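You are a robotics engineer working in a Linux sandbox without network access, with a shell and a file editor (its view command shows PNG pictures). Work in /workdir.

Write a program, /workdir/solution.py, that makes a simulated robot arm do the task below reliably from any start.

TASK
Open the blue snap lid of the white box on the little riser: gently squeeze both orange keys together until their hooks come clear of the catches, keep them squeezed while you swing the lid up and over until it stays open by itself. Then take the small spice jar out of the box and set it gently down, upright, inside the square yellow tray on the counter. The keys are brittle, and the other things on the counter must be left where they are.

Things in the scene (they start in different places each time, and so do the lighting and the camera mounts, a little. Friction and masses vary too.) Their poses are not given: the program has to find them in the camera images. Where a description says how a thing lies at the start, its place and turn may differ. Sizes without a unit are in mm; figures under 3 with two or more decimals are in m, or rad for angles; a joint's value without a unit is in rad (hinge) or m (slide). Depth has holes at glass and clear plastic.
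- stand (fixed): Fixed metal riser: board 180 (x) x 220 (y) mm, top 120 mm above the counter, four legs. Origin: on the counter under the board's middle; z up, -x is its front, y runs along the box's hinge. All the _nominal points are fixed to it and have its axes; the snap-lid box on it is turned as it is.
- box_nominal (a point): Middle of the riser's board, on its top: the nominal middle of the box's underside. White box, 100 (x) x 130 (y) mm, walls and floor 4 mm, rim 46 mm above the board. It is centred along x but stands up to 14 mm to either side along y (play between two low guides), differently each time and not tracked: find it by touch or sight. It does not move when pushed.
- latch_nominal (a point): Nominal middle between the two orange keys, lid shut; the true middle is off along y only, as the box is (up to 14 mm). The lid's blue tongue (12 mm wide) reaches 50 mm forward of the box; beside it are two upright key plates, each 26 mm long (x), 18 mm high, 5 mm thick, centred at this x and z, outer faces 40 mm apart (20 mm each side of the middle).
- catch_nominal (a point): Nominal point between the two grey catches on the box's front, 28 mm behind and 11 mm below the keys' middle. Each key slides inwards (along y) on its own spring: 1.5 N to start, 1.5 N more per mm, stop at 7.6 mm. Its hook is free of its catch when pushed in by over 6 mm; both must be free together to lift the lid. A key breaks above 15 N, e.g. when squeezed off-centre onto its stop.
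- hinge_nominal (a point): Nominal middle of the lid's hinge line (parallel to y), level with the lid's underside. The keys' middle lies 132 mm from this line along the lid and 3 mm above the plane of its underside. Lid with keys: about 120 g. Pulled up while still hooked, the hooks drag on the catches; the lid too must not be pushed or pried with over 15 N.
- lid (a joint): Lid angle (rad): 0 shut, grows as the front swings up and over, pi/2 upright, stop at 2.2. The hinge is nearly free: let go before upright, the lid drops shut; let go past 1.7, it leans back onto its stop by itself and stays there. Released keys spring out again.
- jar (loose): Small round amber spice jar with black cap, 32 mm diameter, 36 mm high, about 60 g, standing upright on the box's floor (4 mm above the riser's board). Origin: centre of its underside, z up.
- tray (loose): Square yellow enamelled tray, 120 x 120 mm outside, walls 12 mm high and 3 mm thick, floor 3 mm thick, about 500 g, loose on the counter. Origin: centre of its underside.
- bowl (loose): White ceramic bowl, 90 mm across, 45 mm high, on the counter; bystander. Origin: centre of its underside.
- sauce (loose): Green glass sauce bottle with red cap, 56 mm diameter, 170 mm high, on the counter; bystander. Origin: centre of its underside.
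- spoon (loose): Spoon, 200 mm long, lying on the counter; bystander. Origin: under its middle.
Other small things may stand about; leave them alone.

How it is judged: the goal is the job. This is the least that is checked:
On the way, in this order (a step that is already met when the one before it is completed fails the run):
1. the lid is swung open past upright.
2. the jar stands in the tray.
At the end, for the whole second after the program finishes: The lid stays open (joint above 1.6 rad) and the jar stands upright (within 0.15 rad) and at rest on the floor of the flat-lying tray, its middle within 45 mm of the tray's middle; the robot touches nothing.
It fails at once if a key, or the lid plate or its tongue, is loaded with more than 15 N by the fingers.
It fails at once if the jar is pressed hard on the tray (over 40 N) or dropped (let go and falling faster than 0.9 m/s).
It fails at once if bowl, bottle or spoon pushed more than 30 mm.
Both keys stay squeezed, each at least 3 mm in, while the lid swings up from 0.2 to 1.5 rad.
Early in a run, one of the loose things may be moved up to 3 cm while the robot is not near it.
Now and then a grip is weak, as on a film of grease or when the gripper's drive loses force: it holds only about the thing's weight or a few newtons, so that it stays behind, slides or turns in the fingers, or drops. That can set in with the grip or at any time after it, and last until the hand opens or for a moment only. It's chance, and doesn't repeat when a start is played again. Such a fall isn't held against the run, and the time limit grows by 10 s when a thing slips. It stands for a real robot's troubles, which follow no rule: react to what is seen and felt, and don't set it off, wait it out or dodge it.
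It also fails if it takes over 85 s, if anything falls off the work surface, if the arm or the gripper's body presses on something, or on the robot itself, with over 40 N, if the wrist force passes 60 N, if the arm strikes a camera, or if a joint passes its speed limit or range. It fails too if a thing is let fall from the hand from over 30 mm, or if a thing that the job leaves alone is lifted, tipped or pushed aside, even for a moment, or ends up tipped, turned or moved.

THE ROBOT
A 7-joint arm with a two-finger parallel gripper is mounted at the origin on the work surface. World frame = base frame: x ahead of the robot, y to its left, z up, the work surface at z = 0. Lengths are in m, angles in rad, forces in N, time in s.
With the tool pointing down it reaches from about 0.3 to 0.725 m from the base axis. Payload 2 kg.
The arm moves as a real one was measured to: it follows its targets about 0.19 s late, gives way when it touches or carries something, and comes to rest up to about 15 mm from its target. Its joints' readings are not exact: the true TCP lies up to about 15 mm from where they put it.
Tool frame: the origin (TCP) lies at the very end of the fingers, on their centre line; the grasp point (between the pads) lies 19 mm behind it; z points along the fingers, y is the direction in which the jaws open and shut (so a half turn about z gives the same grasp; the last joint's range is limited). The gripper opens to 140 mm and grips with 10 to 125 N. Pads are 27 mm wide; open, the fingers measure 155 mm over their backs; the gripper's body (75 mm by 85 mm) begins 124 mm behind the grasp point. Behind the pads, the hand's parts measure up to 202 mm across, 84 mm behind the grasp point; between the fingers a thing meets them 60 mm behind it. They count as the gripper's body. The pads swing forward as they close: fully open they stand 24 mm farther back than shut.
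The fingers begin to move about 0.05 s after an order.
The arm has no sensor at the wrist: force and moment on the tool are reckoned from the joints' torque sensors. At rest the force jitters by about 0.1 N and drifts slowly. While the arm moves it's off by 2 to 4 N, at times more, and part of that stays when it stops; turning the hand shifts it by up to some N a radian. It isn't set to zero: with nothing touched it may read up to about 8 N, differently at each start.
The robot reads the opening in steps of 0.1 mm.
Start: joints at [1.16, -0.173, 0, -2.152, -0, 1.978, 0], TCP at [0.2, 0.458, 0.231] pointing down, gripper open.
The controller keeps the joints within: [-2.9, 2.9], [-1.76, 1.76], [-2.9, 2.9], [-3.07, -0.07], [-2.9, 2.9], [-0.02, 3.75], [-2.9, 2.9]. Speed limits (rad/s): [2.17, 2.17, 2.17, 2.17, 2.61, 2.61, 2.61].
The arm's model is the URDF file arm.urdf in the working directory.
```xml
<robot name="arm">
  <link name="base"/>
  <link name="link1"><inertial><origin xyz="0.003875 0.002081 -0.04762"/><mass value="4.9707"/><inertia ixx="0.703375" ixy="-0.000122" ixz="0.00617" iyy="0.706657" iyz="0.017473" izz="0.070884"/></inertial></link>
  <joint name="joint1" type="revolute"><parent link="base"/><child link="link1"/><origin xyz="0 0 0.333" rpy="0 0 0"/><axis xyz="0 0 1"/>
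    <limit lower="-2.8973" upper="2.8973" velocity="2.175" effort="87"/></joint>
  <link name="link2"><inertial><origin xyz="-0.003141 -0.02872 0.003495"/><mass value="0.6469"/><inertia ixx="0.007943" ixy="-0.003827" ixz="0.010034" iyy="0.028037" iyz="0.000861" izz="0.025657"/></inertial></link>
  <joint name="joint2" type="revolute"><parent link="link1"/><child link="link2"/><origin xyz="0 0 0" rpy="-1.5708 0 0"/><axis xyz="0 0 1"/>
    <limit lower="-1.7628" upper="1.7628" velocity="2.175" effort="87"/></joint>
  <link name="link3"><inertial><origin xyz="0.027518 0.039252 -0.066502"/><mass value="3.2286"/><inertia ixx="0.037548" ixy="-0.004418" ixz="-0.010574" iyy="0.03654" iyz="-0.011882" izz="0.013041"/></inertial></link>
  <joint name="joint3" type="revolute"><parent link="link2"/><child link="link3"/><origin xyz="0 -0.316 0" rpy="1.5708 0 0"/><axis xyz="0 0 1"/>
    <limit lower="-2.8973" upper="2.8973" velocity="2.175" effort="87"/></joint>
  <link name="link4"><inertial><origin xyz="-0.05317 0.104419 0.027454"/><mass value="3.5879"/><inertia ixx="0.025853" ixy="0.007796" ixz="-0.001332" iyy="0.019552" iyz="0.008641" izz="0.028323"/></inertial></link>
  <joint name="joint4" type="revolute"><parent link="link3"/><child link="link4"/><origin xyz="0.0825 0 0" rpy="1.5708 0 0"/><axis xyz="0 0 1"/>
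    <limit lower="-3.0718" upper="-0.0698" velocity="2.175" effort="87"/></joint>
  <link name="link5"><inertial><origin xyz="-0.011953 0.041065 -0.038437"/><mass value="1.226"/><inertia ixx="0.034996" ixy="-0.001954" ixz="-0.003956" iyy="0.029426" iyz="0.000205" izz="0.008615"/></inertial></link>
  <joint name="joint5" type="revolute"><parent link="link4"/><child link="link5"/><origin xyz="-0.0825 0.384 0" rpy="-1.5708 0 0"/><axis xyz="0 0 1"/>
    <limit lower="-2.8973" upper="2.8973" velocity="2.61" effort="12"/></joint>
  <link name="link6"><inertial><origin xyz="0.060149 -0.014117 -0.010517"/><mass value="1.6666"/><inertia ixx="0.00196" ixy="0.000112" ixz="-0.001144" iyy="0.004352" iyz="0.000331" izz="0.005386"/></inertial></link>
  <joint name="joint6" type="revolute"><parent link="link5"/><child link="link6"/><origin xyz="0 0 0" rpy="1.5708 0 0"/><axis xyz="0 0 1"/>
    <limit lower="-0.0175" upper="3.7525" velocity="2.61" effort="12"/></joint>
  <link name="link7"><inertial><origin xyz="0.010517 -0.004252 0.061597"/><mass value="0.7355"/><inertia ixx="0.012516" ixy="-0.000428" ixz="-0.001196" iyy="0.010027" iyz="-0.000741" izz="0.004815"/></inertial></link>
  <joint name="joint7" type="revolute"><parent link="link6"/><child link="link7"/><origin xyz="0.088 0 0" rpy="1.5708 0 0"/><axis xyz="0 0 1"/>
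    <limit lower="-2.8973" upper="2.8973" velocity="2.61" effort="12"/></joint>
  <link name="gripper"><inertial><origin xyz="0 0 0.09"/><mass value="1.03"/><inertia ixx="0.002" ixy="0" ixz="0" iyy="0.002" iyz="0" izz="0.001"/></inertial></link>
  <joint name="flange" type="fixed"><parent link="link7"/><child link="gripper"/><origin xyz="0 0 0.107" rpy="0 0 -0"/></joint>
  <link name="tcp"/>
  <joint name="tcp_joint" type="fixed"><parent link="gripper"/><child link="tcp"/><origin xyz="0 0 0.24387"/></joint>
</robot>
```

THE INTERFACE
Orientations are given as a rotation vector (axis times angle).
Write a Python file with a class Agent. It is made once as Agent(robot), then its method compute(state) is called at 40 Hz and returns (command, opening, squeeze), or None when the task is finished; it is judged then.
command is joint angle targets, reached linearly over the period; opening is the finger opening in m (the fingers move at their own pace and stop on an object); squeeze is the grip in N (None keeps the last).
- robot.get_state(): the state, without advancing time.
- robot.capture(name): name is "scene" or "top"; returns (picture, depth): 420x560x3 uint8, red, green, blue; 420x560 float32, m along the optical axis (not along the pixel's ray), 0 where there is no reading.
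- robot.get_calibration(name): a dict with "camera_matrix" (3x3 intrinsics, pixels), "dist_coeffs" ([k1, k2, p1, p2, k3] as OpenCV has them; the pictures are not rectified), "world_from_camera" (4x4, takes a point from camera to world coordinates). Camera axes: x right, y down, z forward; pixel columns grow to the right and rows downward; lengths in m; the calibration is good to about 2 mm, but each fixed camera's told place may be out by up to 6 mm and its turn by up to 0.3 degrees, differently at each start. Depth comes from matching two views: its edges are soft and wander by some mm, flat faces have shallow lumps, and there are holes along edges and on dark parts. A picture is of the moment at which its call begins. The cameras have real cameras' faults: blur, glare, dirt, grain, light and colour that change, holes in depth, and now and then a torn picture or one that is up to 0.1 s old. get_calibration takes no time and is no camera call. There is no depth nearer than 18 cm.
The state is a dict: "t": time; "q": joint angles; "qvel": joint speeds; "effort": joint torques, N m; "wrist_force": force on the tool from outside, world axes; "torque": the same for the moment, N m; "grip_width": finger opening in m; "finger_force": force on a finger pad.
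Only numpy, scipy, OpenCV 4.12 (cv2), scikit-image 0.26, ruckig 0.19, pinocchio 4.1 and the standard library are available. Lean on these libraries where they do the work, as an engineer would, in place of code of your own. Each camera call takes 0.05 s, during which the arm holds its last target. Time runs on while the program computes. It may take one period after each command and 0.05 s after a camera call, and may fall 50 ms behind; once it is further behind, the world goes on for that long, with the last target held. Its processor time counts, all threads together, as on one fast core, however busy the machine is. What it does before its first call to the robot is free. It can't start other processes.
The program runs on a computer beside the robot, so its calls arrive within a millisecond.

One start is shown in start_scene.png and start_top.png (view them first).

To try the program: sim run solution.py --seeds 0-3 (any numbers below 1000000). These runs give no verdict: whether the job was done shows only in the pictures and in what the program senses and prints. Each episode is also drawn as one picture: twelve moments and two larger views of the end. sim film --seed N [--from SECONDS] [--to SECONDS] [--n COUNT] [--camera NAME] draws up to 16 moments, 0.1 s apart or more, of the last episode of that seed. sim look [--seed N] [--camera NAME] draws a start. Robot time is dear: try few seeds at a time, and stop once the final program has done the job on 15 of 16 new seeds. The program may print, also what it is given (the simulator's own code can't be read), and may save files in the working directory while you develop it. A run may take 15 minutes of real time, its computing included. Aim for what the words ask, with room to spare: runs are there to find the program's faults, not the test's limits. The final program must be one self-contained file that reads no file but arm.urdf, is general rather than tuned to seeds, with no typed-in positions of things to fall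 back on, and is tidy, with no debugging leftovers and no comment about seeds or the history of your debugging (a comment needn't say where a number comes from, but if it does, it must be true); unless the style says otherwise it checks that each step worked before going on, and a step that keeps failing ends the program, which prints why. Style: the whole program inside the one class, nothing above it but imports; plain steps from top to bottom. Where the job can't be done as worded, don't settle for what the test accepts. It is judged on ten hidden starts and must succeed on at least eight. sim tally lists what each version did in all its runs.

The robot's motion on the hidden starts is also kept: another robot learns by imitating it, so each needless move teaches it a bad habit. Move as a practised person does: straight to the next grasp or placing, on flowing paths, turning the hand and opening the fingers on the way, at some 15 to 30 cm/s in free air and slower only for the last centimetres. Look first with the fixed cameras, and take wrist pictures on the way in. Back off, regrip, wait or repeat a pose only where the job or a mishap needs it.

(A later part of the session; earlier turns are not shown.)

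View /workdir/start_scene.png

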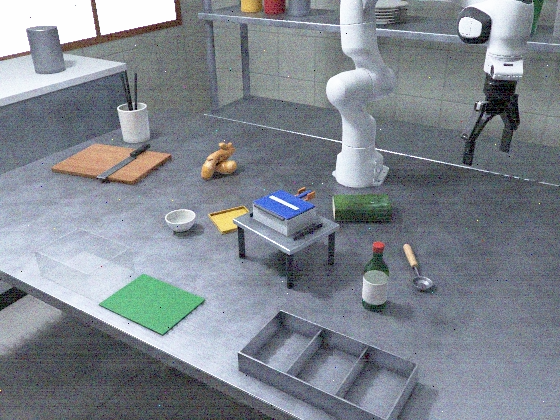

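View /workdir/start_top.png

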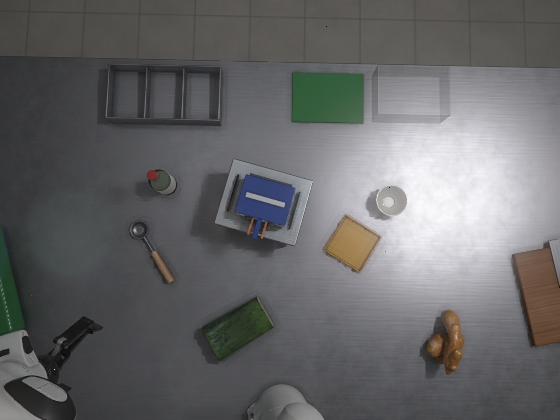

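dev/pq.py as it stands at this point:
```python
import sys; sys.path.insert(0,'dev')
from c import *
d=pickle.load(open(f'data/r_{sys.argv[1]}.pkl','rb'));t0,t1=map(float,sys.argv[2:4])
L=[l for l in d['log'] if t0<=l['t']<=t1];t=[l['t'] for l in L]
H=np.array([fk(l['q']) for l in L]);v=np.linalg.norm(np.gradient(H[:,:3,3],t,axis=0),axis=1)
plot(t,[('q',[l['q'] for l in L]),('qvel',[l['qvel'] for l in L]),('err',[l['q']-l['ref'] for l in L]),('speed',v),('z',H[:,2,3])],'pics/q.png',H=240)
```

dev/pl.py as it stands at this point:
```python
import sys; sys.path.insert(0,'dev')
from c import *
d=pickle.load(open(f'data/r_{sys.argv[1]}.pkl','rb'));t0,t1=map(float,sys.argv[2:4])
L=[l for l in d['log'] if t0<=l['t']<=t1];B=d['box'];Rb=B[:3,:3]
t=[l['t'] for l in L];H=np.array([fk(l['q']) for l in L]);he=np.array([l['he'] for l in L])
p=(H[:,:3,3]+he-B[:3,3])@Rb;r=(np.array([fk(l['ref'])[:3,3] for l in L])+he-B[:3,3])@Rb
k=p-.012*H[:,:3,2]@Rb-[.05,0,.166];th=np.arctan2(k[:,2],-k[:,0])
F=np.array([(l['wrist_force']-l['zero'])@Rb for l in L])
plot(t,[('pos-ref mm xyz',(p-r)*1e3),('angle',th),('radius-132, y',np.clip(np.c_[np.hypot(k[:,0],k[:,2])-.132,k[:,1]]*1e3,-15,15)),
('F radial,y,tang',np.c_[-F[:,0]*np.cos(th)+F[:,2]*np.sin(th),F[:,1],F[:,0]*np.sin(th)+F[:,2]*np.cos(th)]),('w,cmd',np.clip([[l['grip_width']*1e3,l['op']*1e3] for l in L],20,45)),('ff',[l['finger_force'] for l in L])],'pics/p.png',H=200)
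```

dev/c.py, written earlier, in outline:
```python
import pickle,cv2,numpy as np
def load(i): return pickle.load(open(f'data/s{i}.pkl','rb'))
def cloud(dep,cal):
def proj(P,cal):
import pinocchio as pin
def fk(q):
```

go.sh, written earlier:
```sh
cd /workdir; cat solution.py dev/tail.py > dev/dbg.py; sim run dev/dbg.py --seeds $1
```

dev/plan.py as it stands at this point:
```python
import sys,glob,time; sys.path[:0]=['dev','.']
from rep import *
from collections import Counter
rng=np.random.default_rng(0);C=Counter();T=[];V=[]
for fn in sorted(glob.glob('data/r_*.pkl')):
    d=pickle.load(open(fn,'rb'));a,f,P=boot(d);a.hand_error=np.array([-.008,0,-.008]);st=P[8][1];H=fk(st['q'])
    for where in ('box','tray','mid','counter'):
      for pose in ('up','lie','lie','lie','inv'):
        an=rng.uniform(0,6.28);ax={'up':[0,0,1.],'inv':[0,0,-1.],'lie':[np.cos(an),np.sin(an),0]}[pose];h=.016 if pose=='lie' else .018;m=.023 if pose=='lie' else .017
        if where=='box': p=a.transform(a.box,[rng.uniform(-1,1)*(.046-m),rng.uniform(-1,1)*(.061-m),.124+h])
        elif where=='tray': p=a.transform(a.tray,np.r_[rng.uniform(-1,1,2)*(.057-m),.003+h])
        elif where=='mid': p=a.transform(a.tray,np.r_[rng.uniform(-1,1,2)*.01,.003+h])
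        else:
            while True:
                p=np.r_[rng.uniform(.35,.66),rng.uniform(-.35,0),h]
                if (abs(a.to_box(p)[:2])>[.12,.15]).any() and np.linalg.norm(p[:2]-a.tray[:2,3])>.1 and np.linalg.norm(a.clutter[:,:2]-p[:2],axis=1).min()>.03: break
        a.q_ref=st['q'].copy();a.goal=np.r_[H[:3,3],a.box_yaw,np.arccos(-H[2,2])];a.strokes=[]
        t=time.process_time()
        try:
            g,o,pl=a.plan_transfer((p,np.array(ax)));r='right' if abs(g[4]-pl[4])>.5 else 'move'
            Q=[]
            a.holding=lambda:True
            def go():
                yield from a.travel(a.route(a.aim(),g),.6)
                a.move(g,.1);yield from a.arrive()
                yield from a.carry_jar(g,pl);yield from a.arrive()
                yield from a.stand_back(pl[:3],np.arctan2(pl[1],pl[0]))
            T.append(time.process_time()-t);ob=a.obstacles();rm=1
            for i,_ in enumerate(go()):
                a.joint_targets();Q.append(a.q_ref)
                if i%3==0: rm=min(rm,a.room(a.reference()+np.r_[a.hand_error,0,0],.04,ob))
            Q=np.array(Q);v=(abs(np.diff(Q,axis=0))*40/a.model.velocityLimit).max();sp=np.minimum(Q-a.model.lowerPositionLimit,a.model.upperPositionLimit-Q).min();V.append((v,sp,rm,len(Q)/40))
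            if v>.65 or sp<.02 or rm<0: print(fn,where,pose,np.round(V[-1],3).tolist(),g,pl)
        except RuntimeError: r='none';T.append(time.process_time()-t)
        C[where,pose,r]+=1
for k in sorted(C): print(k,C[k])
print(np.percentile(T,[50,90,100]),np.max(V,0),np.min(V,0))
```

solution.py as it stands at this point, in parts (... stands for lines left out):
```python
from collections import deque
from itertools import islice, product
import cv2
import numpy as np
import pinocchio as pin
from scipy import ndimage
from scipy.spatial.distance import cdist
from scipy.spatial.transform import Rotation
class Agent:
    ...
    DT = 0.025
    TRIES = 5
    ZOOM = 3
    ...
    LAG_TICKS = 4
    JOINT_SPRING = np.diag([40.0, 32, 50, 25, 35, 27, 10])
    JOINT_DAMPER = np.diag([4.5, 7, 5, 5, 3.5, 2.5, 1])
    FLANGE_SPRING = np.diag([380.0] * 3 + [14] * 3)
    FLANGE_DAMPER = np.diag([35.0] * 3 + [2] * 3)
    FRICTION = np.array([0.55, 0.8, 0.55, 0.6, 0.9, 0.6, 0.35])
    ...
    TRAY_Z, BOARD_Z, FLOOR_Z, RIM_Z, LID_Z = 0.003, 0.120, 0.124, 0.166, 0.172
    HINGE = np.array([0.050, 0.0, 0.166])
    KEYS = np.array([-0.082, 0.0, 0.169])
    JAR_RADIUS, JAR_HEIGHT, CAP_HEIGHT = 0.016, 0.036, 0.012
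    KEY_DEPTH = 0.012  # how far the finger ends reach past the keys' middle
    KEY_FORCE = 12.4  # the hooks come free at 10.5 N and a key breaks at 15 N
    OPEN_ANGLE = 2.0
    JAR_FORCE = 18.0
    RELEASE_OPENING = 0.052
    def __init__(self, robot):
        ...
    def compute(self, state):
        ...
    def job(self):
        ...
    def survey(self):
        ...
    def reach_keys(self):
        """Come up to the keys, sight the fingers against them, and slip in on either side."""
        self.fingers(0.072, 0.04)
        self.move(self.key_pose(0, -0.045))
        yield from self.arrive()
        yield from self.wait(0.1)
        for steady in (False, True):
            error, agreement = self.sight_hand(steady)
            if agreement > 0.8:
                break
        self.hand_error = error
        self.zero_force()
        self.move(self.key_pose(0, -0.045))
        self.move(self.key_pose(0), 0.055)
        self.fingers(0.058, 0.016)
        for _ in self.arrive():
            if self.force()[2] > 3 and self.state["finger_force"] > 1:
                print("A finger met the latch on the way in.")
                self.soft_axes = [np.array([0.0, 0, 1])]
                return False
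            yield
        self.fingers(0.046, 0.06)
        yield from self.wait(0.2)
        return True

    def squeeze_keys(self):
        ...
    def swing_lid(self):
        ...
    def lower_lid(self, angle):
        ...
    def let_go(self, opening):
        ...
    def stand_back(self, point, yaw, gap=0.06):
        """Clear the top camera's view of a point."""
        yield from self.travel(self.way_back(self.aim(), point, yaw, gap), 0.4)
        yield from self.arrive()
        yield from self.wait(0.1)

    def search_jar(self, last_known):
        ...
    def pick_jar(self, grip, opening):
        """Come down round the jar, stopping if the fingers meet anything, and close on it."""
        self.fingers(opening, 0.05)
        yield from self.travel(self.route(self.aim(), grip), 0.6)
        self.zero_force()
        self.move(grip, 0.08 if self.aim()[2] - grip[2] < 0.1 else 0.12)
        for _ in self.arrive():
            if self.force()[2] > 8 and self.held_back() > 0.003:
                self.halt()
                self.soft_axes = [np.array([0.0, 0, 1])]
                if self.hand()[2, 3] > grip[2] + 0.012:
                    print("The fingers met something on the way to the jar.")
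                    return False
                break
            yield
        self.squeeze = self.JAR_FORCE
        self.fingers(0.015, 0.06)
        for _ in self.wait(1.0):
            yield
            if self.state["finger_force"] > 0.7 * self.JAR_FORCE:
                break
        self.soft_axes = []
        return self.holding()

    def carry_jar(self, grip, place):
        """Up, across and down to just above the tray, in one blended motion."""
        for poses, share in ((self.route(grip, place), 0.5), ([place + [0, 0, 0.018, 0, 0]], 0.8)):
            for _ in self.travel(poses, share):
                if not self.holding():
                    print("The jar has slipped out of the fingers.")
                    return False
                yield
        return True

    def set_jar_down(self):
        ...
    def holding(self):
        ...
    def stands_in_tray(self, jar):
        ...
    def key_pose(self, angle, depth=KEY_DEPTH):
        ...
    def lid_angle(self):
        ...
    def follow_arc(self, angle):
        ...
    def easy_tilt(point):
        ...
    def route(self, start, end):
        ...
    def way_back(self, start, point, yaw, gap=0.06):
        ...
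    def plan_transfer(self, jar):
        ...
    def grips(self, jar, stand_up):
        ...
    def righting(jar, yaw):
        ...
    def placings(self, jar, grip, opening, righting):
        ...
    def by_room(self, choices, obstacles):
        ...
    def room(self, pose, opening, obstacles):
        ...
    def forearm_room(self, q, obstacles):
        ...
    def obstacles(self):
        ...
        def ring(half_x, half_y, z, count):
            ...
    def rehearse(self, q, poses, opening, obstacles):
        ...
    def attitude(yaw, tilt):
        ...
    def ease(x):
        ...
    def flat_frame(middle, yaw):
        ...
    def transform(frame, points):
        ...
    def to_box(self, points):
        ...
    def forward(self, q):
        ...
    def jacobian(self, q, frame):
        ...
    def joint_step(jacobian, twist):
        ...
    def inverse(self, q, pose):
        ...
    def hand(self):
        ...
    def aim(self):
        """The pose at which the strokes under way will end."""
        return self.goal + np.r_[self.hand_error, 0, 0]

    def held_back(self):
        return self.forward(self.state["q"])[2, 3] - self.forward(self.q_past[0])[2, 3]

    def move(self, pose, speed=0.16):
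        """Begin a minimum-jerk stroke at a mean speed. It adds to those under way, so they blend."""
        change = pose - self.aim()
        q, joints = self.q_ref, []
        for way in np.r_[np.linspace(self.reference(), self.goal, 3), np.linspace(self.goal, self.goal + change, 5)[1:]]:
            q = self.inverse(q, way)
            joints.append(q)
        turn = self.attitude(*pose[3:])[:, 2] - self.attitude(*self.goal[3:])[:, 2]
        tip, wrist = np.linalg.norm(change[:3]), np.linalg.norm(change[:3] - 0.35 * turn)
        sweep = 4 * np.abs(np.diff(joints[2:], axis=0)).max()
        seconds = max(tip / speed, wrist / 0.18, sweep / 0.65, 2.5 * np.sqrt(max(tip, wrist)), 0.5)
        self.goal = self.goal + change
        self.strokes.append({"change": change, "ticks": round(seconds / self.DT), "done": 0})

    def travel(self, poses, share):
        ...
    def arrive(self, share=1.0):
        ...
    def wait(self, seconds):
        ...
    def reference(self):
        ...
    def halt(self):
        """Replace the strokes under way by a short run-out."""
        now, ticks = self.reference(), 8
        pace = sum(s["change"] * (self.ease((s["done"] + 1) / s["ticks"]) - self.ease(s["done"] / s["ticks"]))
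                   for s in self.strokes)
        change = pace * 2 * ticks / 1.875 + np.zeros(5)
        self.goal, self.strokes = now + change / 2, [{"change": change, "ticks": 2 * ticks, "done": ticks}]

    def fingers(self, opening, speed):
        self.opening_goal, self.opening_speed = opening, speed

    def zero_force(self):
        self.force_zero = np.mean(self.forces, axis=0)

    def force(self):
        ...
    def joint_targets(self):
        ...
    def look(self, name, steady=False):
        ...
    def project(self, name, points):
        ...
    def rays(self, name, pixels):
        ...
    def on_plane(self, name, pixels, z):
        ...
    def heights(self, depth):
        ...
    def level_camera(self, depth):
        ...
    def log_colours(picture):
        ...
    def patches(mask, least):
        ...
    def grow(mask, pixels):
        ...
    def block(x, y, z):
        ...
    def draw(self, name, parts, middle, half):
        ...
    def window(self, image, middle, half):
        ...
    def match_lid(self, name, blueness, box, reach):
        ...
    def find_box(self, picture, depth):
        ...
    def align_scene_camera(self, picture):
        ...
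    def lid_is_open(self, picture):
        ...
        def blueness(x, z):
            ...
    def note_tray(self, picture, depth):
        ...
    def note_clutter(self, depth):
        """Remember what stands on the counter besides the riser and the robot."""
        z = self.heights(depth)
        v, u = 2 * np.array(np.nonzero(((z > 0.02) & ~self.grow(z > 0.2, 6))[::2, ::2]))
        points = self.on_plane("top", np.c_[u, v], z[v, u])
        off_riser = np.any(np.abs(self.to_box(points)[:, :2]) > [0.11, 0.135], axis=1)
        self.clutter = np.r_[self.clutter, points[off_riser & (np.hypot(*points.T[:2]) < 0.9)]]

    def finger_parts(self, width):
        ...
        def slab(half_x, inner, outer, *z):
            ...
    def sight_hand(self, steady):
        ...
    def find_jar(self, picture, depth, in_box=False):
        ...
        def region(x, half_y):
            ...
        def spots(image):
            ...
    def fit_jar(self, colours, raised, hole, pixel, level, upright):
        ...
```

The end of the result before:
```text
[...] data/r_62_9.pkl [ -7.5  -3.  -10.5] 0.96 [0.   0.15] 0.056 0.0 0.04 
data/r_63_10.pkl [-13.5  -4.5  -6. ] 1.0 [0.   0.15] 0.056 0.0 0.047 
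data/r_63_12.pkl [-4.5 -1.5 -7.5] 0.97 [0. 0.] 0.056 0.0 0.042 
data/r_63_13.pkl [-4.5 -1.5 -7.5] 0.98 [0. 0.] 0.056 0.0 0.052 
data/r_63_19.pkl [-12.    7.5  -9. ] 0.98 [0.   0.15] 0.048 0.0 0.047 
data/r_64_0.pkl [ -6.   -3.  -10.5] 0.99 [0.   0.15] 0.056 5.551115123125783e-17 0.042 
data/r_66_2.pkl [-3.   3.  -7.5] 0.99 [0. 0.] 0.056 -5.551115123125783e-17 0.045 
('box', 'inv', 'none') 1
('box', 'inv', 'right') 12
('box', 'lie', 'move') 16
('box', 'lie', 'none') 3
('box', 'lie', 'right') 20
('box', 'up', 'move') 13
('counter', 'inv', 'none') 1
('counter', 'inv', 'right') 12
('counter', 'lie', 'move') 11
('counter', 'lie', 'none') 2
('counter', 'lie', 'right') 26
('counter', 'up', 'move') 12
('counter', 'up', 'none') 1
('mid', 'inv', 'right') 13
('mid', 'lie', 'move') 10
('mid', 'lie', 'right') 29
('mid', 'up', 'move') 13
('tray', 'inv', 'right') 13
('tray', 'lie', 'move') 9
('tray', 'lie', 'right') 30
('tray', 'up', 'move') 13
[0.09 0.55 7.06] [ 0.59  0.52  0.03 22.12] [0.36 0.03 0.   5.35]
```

```bash
cd /workdir; python3 - <<'E'
s=open('solution.py').read()
a='''        v, u = 2 * np.array(np.nonzero(((z > 0.02) & ~self.grow(z > 0.2, 6))[::2, ::2]))
'''
assert a in s
s=s.replace(a,'''        standing = cv2.medianBlur(np.uint8(z > 0.02), 3) & (z > 0.02) & ~self.grow(z > 0.2, 6)
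        v, u = 2 * np.array(np.nonzero(standing[::2, ::2]))
''')
open('solution.py','w').write(s)
E
bash dev/go.sh 12 | tail -22
(cat solution.py dev/tail.py; cat <<'E'

_Dbg = Agent
class Agent(_Dbg):
    _n = 0
    def sight_hand(s, steady):
        e, g = _Dbg.sight_hand(s, steady); s._n += 1
        return (e + 0.016 * s.box[:3, 1] if s._n == 1 else e), g
E
) > dev/dbgk.py; sim run dev/dbgk.py --seeds 13; ls -t data | head -2
```

```text
seed 12: ran (21.39 s, 0.12 s of it while the program computed)
  peaks (forces smoothed over 0.04 s; joint_speed as a share of its limit): {'wrist_N': 4.39, 'joint_speed': 0.5}
  printed:
    0.00 reach_keys w=140.0 ff=0.0
    4.27 squeeze_keys w=49.3 ff=0.0
    5.69 swing_lid w=24.6 ff=11.8
    9.09 let_go w=27.1 ff=9.7
    9.34 stand_back/travel w=40.7 ff=0.8
    9.92 stand_back w=60.0 ff=0.0
    10.67 pick_jar/travel w=60.0 ff=0.0
    11.29 pick_jar w=55.9 ff=0.0
    12.82 carry_jar w=30.7 ff=18.5
    16.99 set_jar_down w=30.7 ff=18.4
    17.82 let_go w=30.7 ff=18.4
    18.07 search_jar/stand_back/travel w=44.4 ff=0.0
    19.24 search_jar/stand_back w=55.9 ff=0.0
    Done: the lid is open and the jar stands in the tray.
    19.99  w=55.9 ff=0.0
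    data/r_43_26.pkl hand_error [-0.009   0.003  -0.0075] tray [ 0.62333826 -0.26566058]
seed 12 drawn, picture: /workdir/pics/film_30_12.png
1 run
seed 13: ran (24.76 s, 0.11 s of it while the program computed)
  peaks (forces smoothed over 0.04 s; joint_speed as a share of its limit): {'wrist_N': 37.02, 'joint_speed': 0.52}
  printed:
    0.00 reach_keys w=140.0 ff=0.0
    A finger met the latch on the way in.
    4.36 let_go w=62.1 ff=11.7
    4.61 stand_back/travel w=60.0 ff=4.7
    5.08 stand_back w=60.0 ff=0.0
    The lid is not open.
    5.48 reach_keys w=60.0 ff=0.0
    7.46 squeeze_keys w=49.3 ff=0.0
    8.91 swing_lid w=24.1 ff=11.9
    12.31 let_go w=27.1 ff=9.8
    12.56 stand_back/travel w=40.7 ff=0.4
    13.23 stand_back w=60.0 ff=0.0
    13.98 pick_jar/travel w=60.0 ff=0.0
    14.71 pick_jar w=48.0 ff=0.0
    16.08 carry_jar w=30.7 ff=17.5
    20.06 set_jar_down w=30.7 ff=17.7
    21.06 let_go w=30.7 ff=18.0
    21.31 search_jar/stand_back/travel w=44.4 ff=0.0
    22.61 search_jar/stand_back w=52.0 ff=0.0
    Done: the lid is open and the jar stands in the tray.
    23.36  w=52.0 ff=0.0
    data/r_60_5.pkl hand_error [-0.0015  0.003  -0.009 ] tray [ 0.57024597 -0.41911774]
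seed 13 drawn, picture: /workdir/pics/film_31_13.png
1 run
r_60_5.pkl
r_43_26.pkl
```

```bash
cd /workdir; python3 dev/pq.py 43_26 0 25; python3 dev/pl.py 43_26 3 10.5
```

View /workdir/pics/q.png

View /workdir/pics/p.png

View /workdir/pics/film_30_12.png

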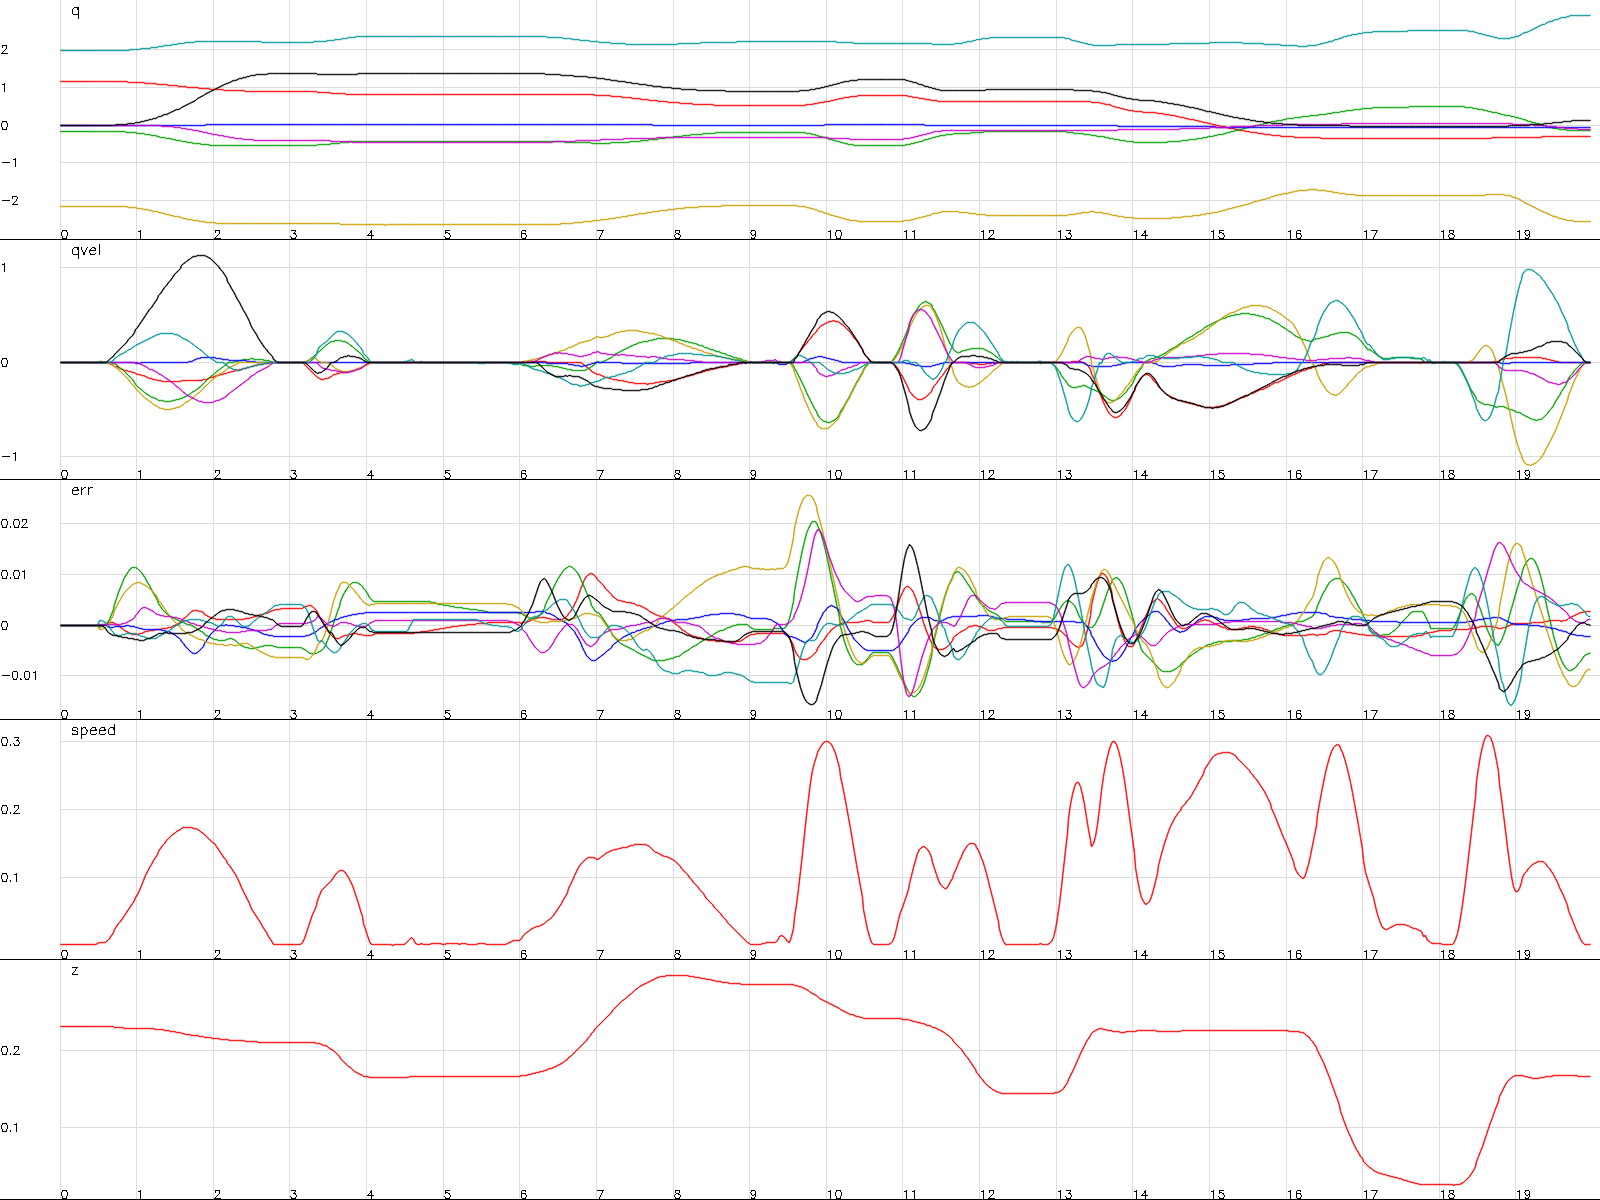

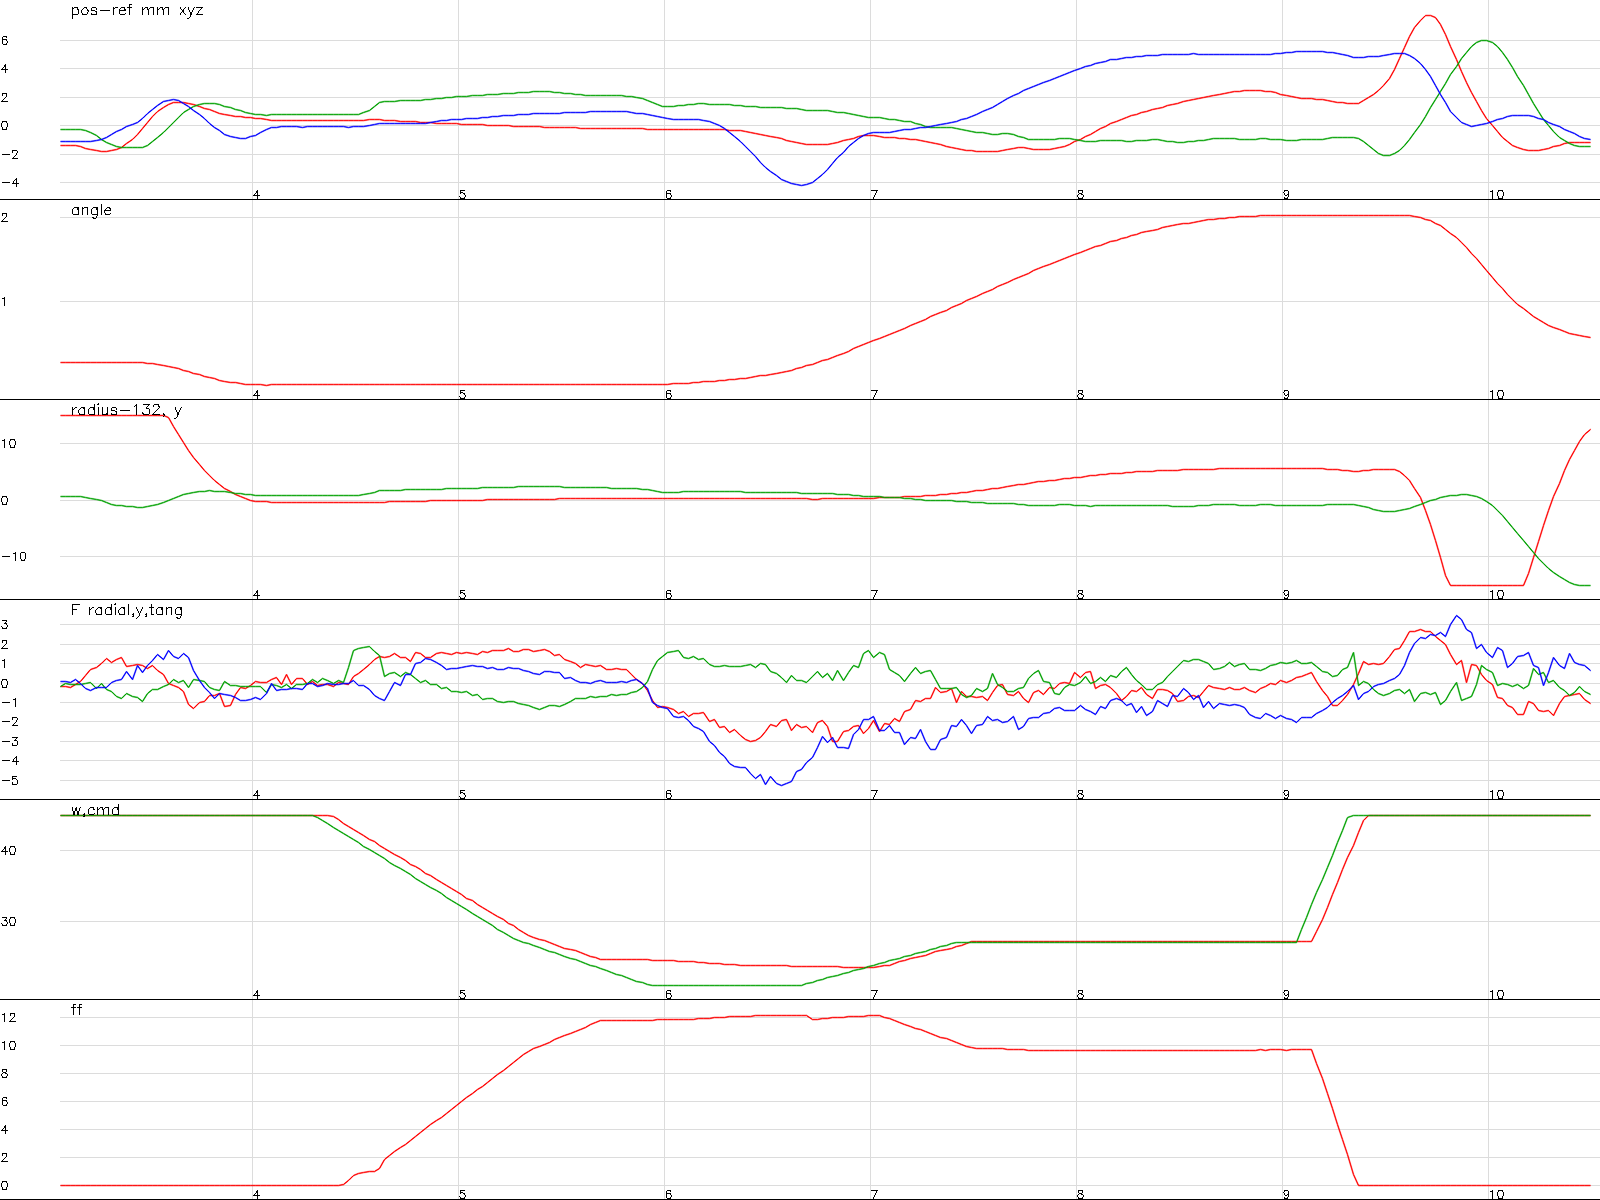

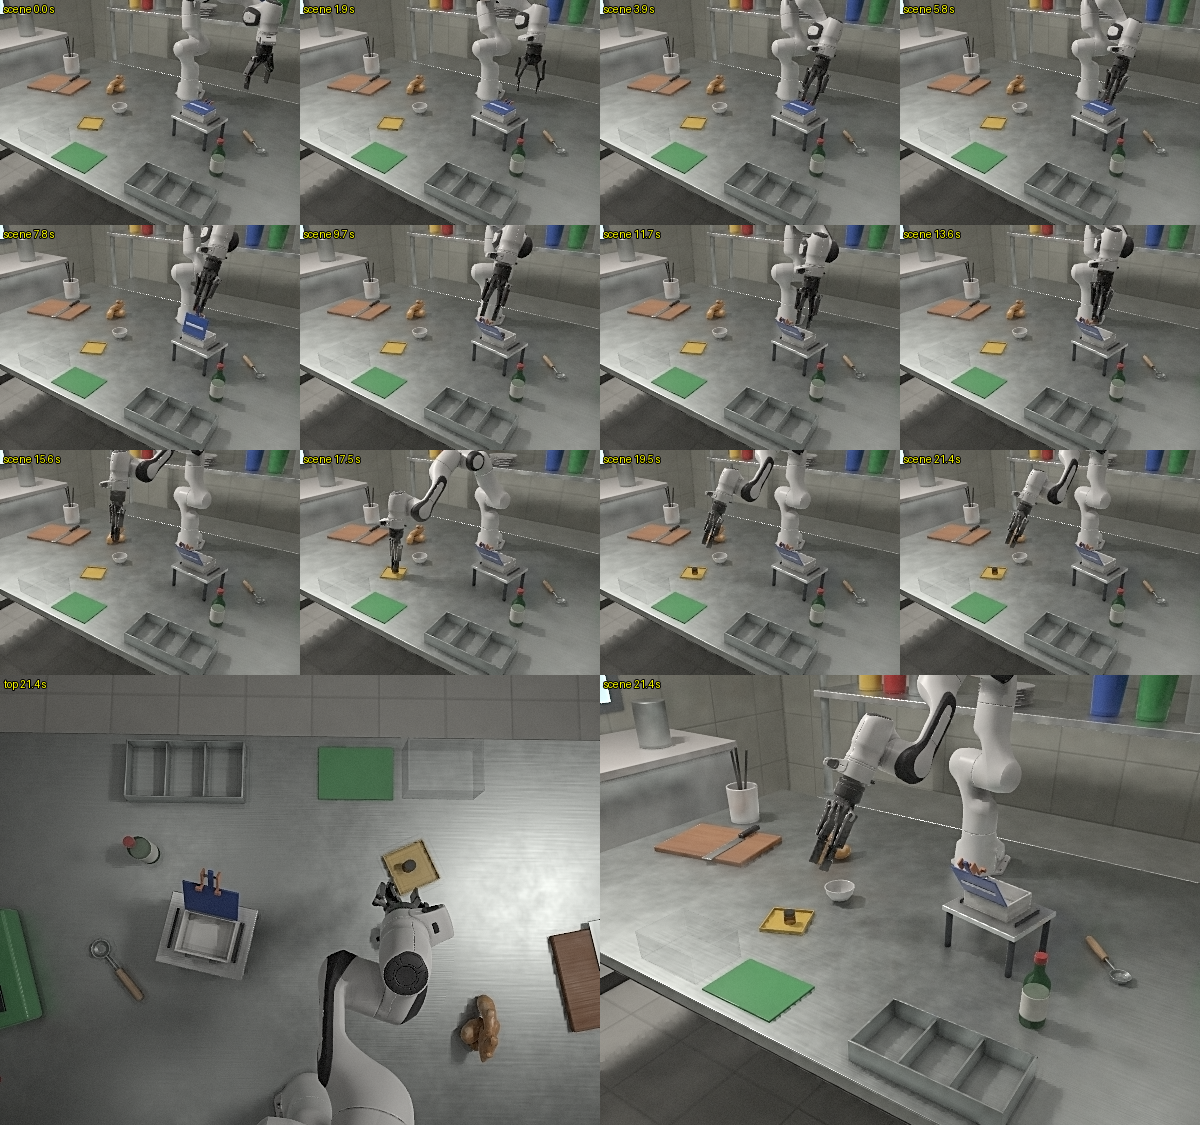

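```bash
cd /workdir; python3 - <<'E'
s=open('solution.py').read()
def rep(a,b):
    global s
    assert s.count(a)==1,(s.count(a),a)
    s=s.replace(a,b)
def between(a,b,new):
    global s
    i=s.index(a);j=s.index(b,i);s=s[:i]+new+s[j:]
rep("    TRIES = 5\n","    RAMP_TICKS = 24\n    TRIES = 5\n")
between("    def move(self","    def fingers(",'''    def move(self, pose, speed=0.26):
        """Begin a straight stroke with smooth ramps. It adds to those under way, so they blend."""
        change = pose - self.aim()
        q, joints = self.q_ref, []
        for way in [*np.linspace(self.reference(), self.goal, 3), *np.linspace(self.goal, self.goal + change, 5)[1:]]:
            q = self.inverse(q, way)
            joints.append(q)
        turn = self.attitude(*pose[3:])[:, 2] - self.attitude(*self.goal[3:])[:, 2]
        tip, wrist = np.linalg.norm(change[:3]), np.linalg.norm(change[:3] - 0.35 * turn)
        sweep = 4 * np.abs(np.diff(joints[2:], axis=0)).max()
        # Seconds the stroke would take at full speed, limited by finger ends, wrist, joints and acceleration.
        flat_out = max(tip / speed, wrist / 0.3, sweep / 1.05, min(1.35 * np.sqrt(max(tip, wrist)), 0.6), 0.25)
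        run = round(flat_out / self.DT)
        ramp = min(run, self.RAMP_TICKS)
        self.goal = self.goal + change
        self.strokes.append({"change": change, "ticks": run + ramp, "ramp": ramp, "done": 0})

    @staticmethod
    def remaining(stroke, ahead=0):
        """The part of a stroke that is still to go."""
        def covered(ticks):
            x = min(max(ticks / stroke["ramp"], 0), 1)
            return stroke["ramp"] * (x ** 3 - x ** 4 / 2) + max(ticks - stroke["ramp"], 0)
        done, run = stroke["done"] + ahead, stroke["ticks"] - stroke["ramp"]
        return stroke["change"] * (1 - (covered(done) - covered(done - run)) / run)

    def travel(self, poses, blend=1.0):
        """Pass by these poses, rounding the corners, but only a little if the hand turns far."""
        far_turn = np.any(np.abs(poses[-1][3:] - self.goal[3:]) > [1.3, 0.55])
        for pose in poses:
            self.move(pose)
            yield from self.arrive(min(blend, 0.5) if far_turn else blend)

    def arrive(self, blend=0.0):
        """Wait until only this share of the latest stroke's slowing down is left."""
        stroke = self.strokes[-1]
        while stroke["done"] < stroke["ticks"] - blend * stroke["ramp"]:
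            yield

    def wait(self, seconds):
        for _ in range(round(seconds / self.DT)):
            yield

    def reference(self, ahead=0):
        return self.goal - sum(self.remaining(stroke, ahead) for stroke in self.strokes)

    def halt(self):
        """Replace the strokes under way by a short run-out."""
        now, ramp = self.reference(), 8
        change = (self.reference(1) - now) * ramp
        self.goal = now + change / 2
        self.strokes = [{"change": change, "ticks": 2 * ramp, "ramp": ramp, "done": ramp}]

''')
rep("self.move(self.key_pose(0), 0.055)","self.move(self.key_pose(0), 0.10)")
rep("self.way_back(self.aim(), point, yaw, gap), 0.4)","self.way_back(self.aim(), point, yaw, gap))")
rep("self.route(self.aim(), grip), 0.6)","self.route(self.aim(), grip), 0.8)")
rep("self.move(grip, 0.08 if self.aim()[2] - grip[2] < 0.1 else 0.12)","self.move(grip, 0.15)")
rep('''        for poses, share in ((self.route(grip, place), 0.5), ([place + [0, 0, 0.018, 0, 0]], 0.8)):
            for _ in self.travel(poses, share):''','''        for poses, blend in ((self.route(grip, place), 1.0), ([place + [0, 0, 0.018, 0, 0]], 0.45)):
            for _ in self.travel(poses, blend):''')
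open('solution.py','w').write(s)
E
sed -i 's/a.route(a.aim(),g),.6)/a.route(a.aim(),g),.8)/; s/a.move(g,.1)/a.move(g,.15)/' dev/plan.py; OMP_NUM_THREADS=1 python3 dev/plan.py | grep -v "^('"
cat > dev/st.py <<'E'
import sys,glob; sys.path.insert(0,'dev')
from c import *
for fn in sorted(glob.glob('data/r_*.pkl')):
    d=pickle.load(open(fn,'rb'));B=d['box'];L=[l for l in d['log'] if l['ph'].startswith('swing_lid') and 'lower' not in l['ph']][-135:]
    H=np.array([fk(l['q']) for l in L]);k=(H[:,:3,3]+L[-1]['he']-.012*H[:,:3,2]-B[:3,3])@B[:3,:3]-[.05,0,.166];th=np.arctan2(k[:,2],-k[:,0]);th-=th[0]
    F=np.array([l['wrist_force']-l['zero'] for l in L]);n=np.linalg.norm(F,axis=1);ff=np.array([l['finger_force'] for l in L]);fy=abs(F@B[:3,1])
    print(fn,'early %.1f all %.1f  key max %.1f min %.1f'%(n[th<.04].max(),n.max(),(ff+fy/2).max(),(ff-fy/2).min()))
E
python3 dev/st.py
```

```text
data/r_51_6.pkl tray inv [0.485, 0.204, -0.0, 11.6] [ 0.43 -0.11  0.02  0.56  0.2 ] [ 0.43 -0.16  0.02 -1.16 -1.07]
data/r_63_19.pkl box lie [0.47, 0.227, -0.001, 10.825] [ 0.66  0.17  0.13 -0.19  0.4 ] [ 0.46 -0.22  0.03 -1.26 -1.02]
[0.08 0.72 5.49] [ 0.52  0.53  0.03 17.5 ] [ 0.36  0.03 -0.    5.85]
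data/r_43_26.pkl early 3.8 all 5.9  key max 13.0 min 9.1
data/r_51_6.pkl early 5.3 all 6.7  key max 12.8 min 9.0
data/r_51_9.pkl early 5.8 all 6.5  key max 13.2 min 9.2
data/r_52_-2.pkl early 4.9 all 6.4  key max 13.1 min 9.1
data/r_55_10.pkl early 4.9 all 5.1  key max 12.8 min 9.2
data/r_58_4.pkl early 4.1 all 6.7  key max 12.7 min 9.0
data/r_58_5.pkl early 3.8 all 5.7  key max 12.9 min 9.0
data/r_60_5.pkl early 4.8 all 6.3  key max 12.6 min 9.1
data/r_62_9.pkl early 4.6 all 5.3  key max 13.0 min 8.9
data/r_63_10.pkl early 5.0 all 6.4  key max 13.2 min 9.2
data/r_63_12.pkl early 4.0 all 7.6  key max 12.6 min 9.0
data/r_63_13.pkl early 3.2 all 4.9  key max 12.7 min 8.9
data/r_63_19.pkl early 4.8 all 4.9  key max 13.0 min 8.9
data/r_64_0.pkl early 4.6 all 5.9  key max 13.2 min 8.9
data/r_66_2.pkl early 5.7 all 7.1  key max 12.7 min 9.2
```

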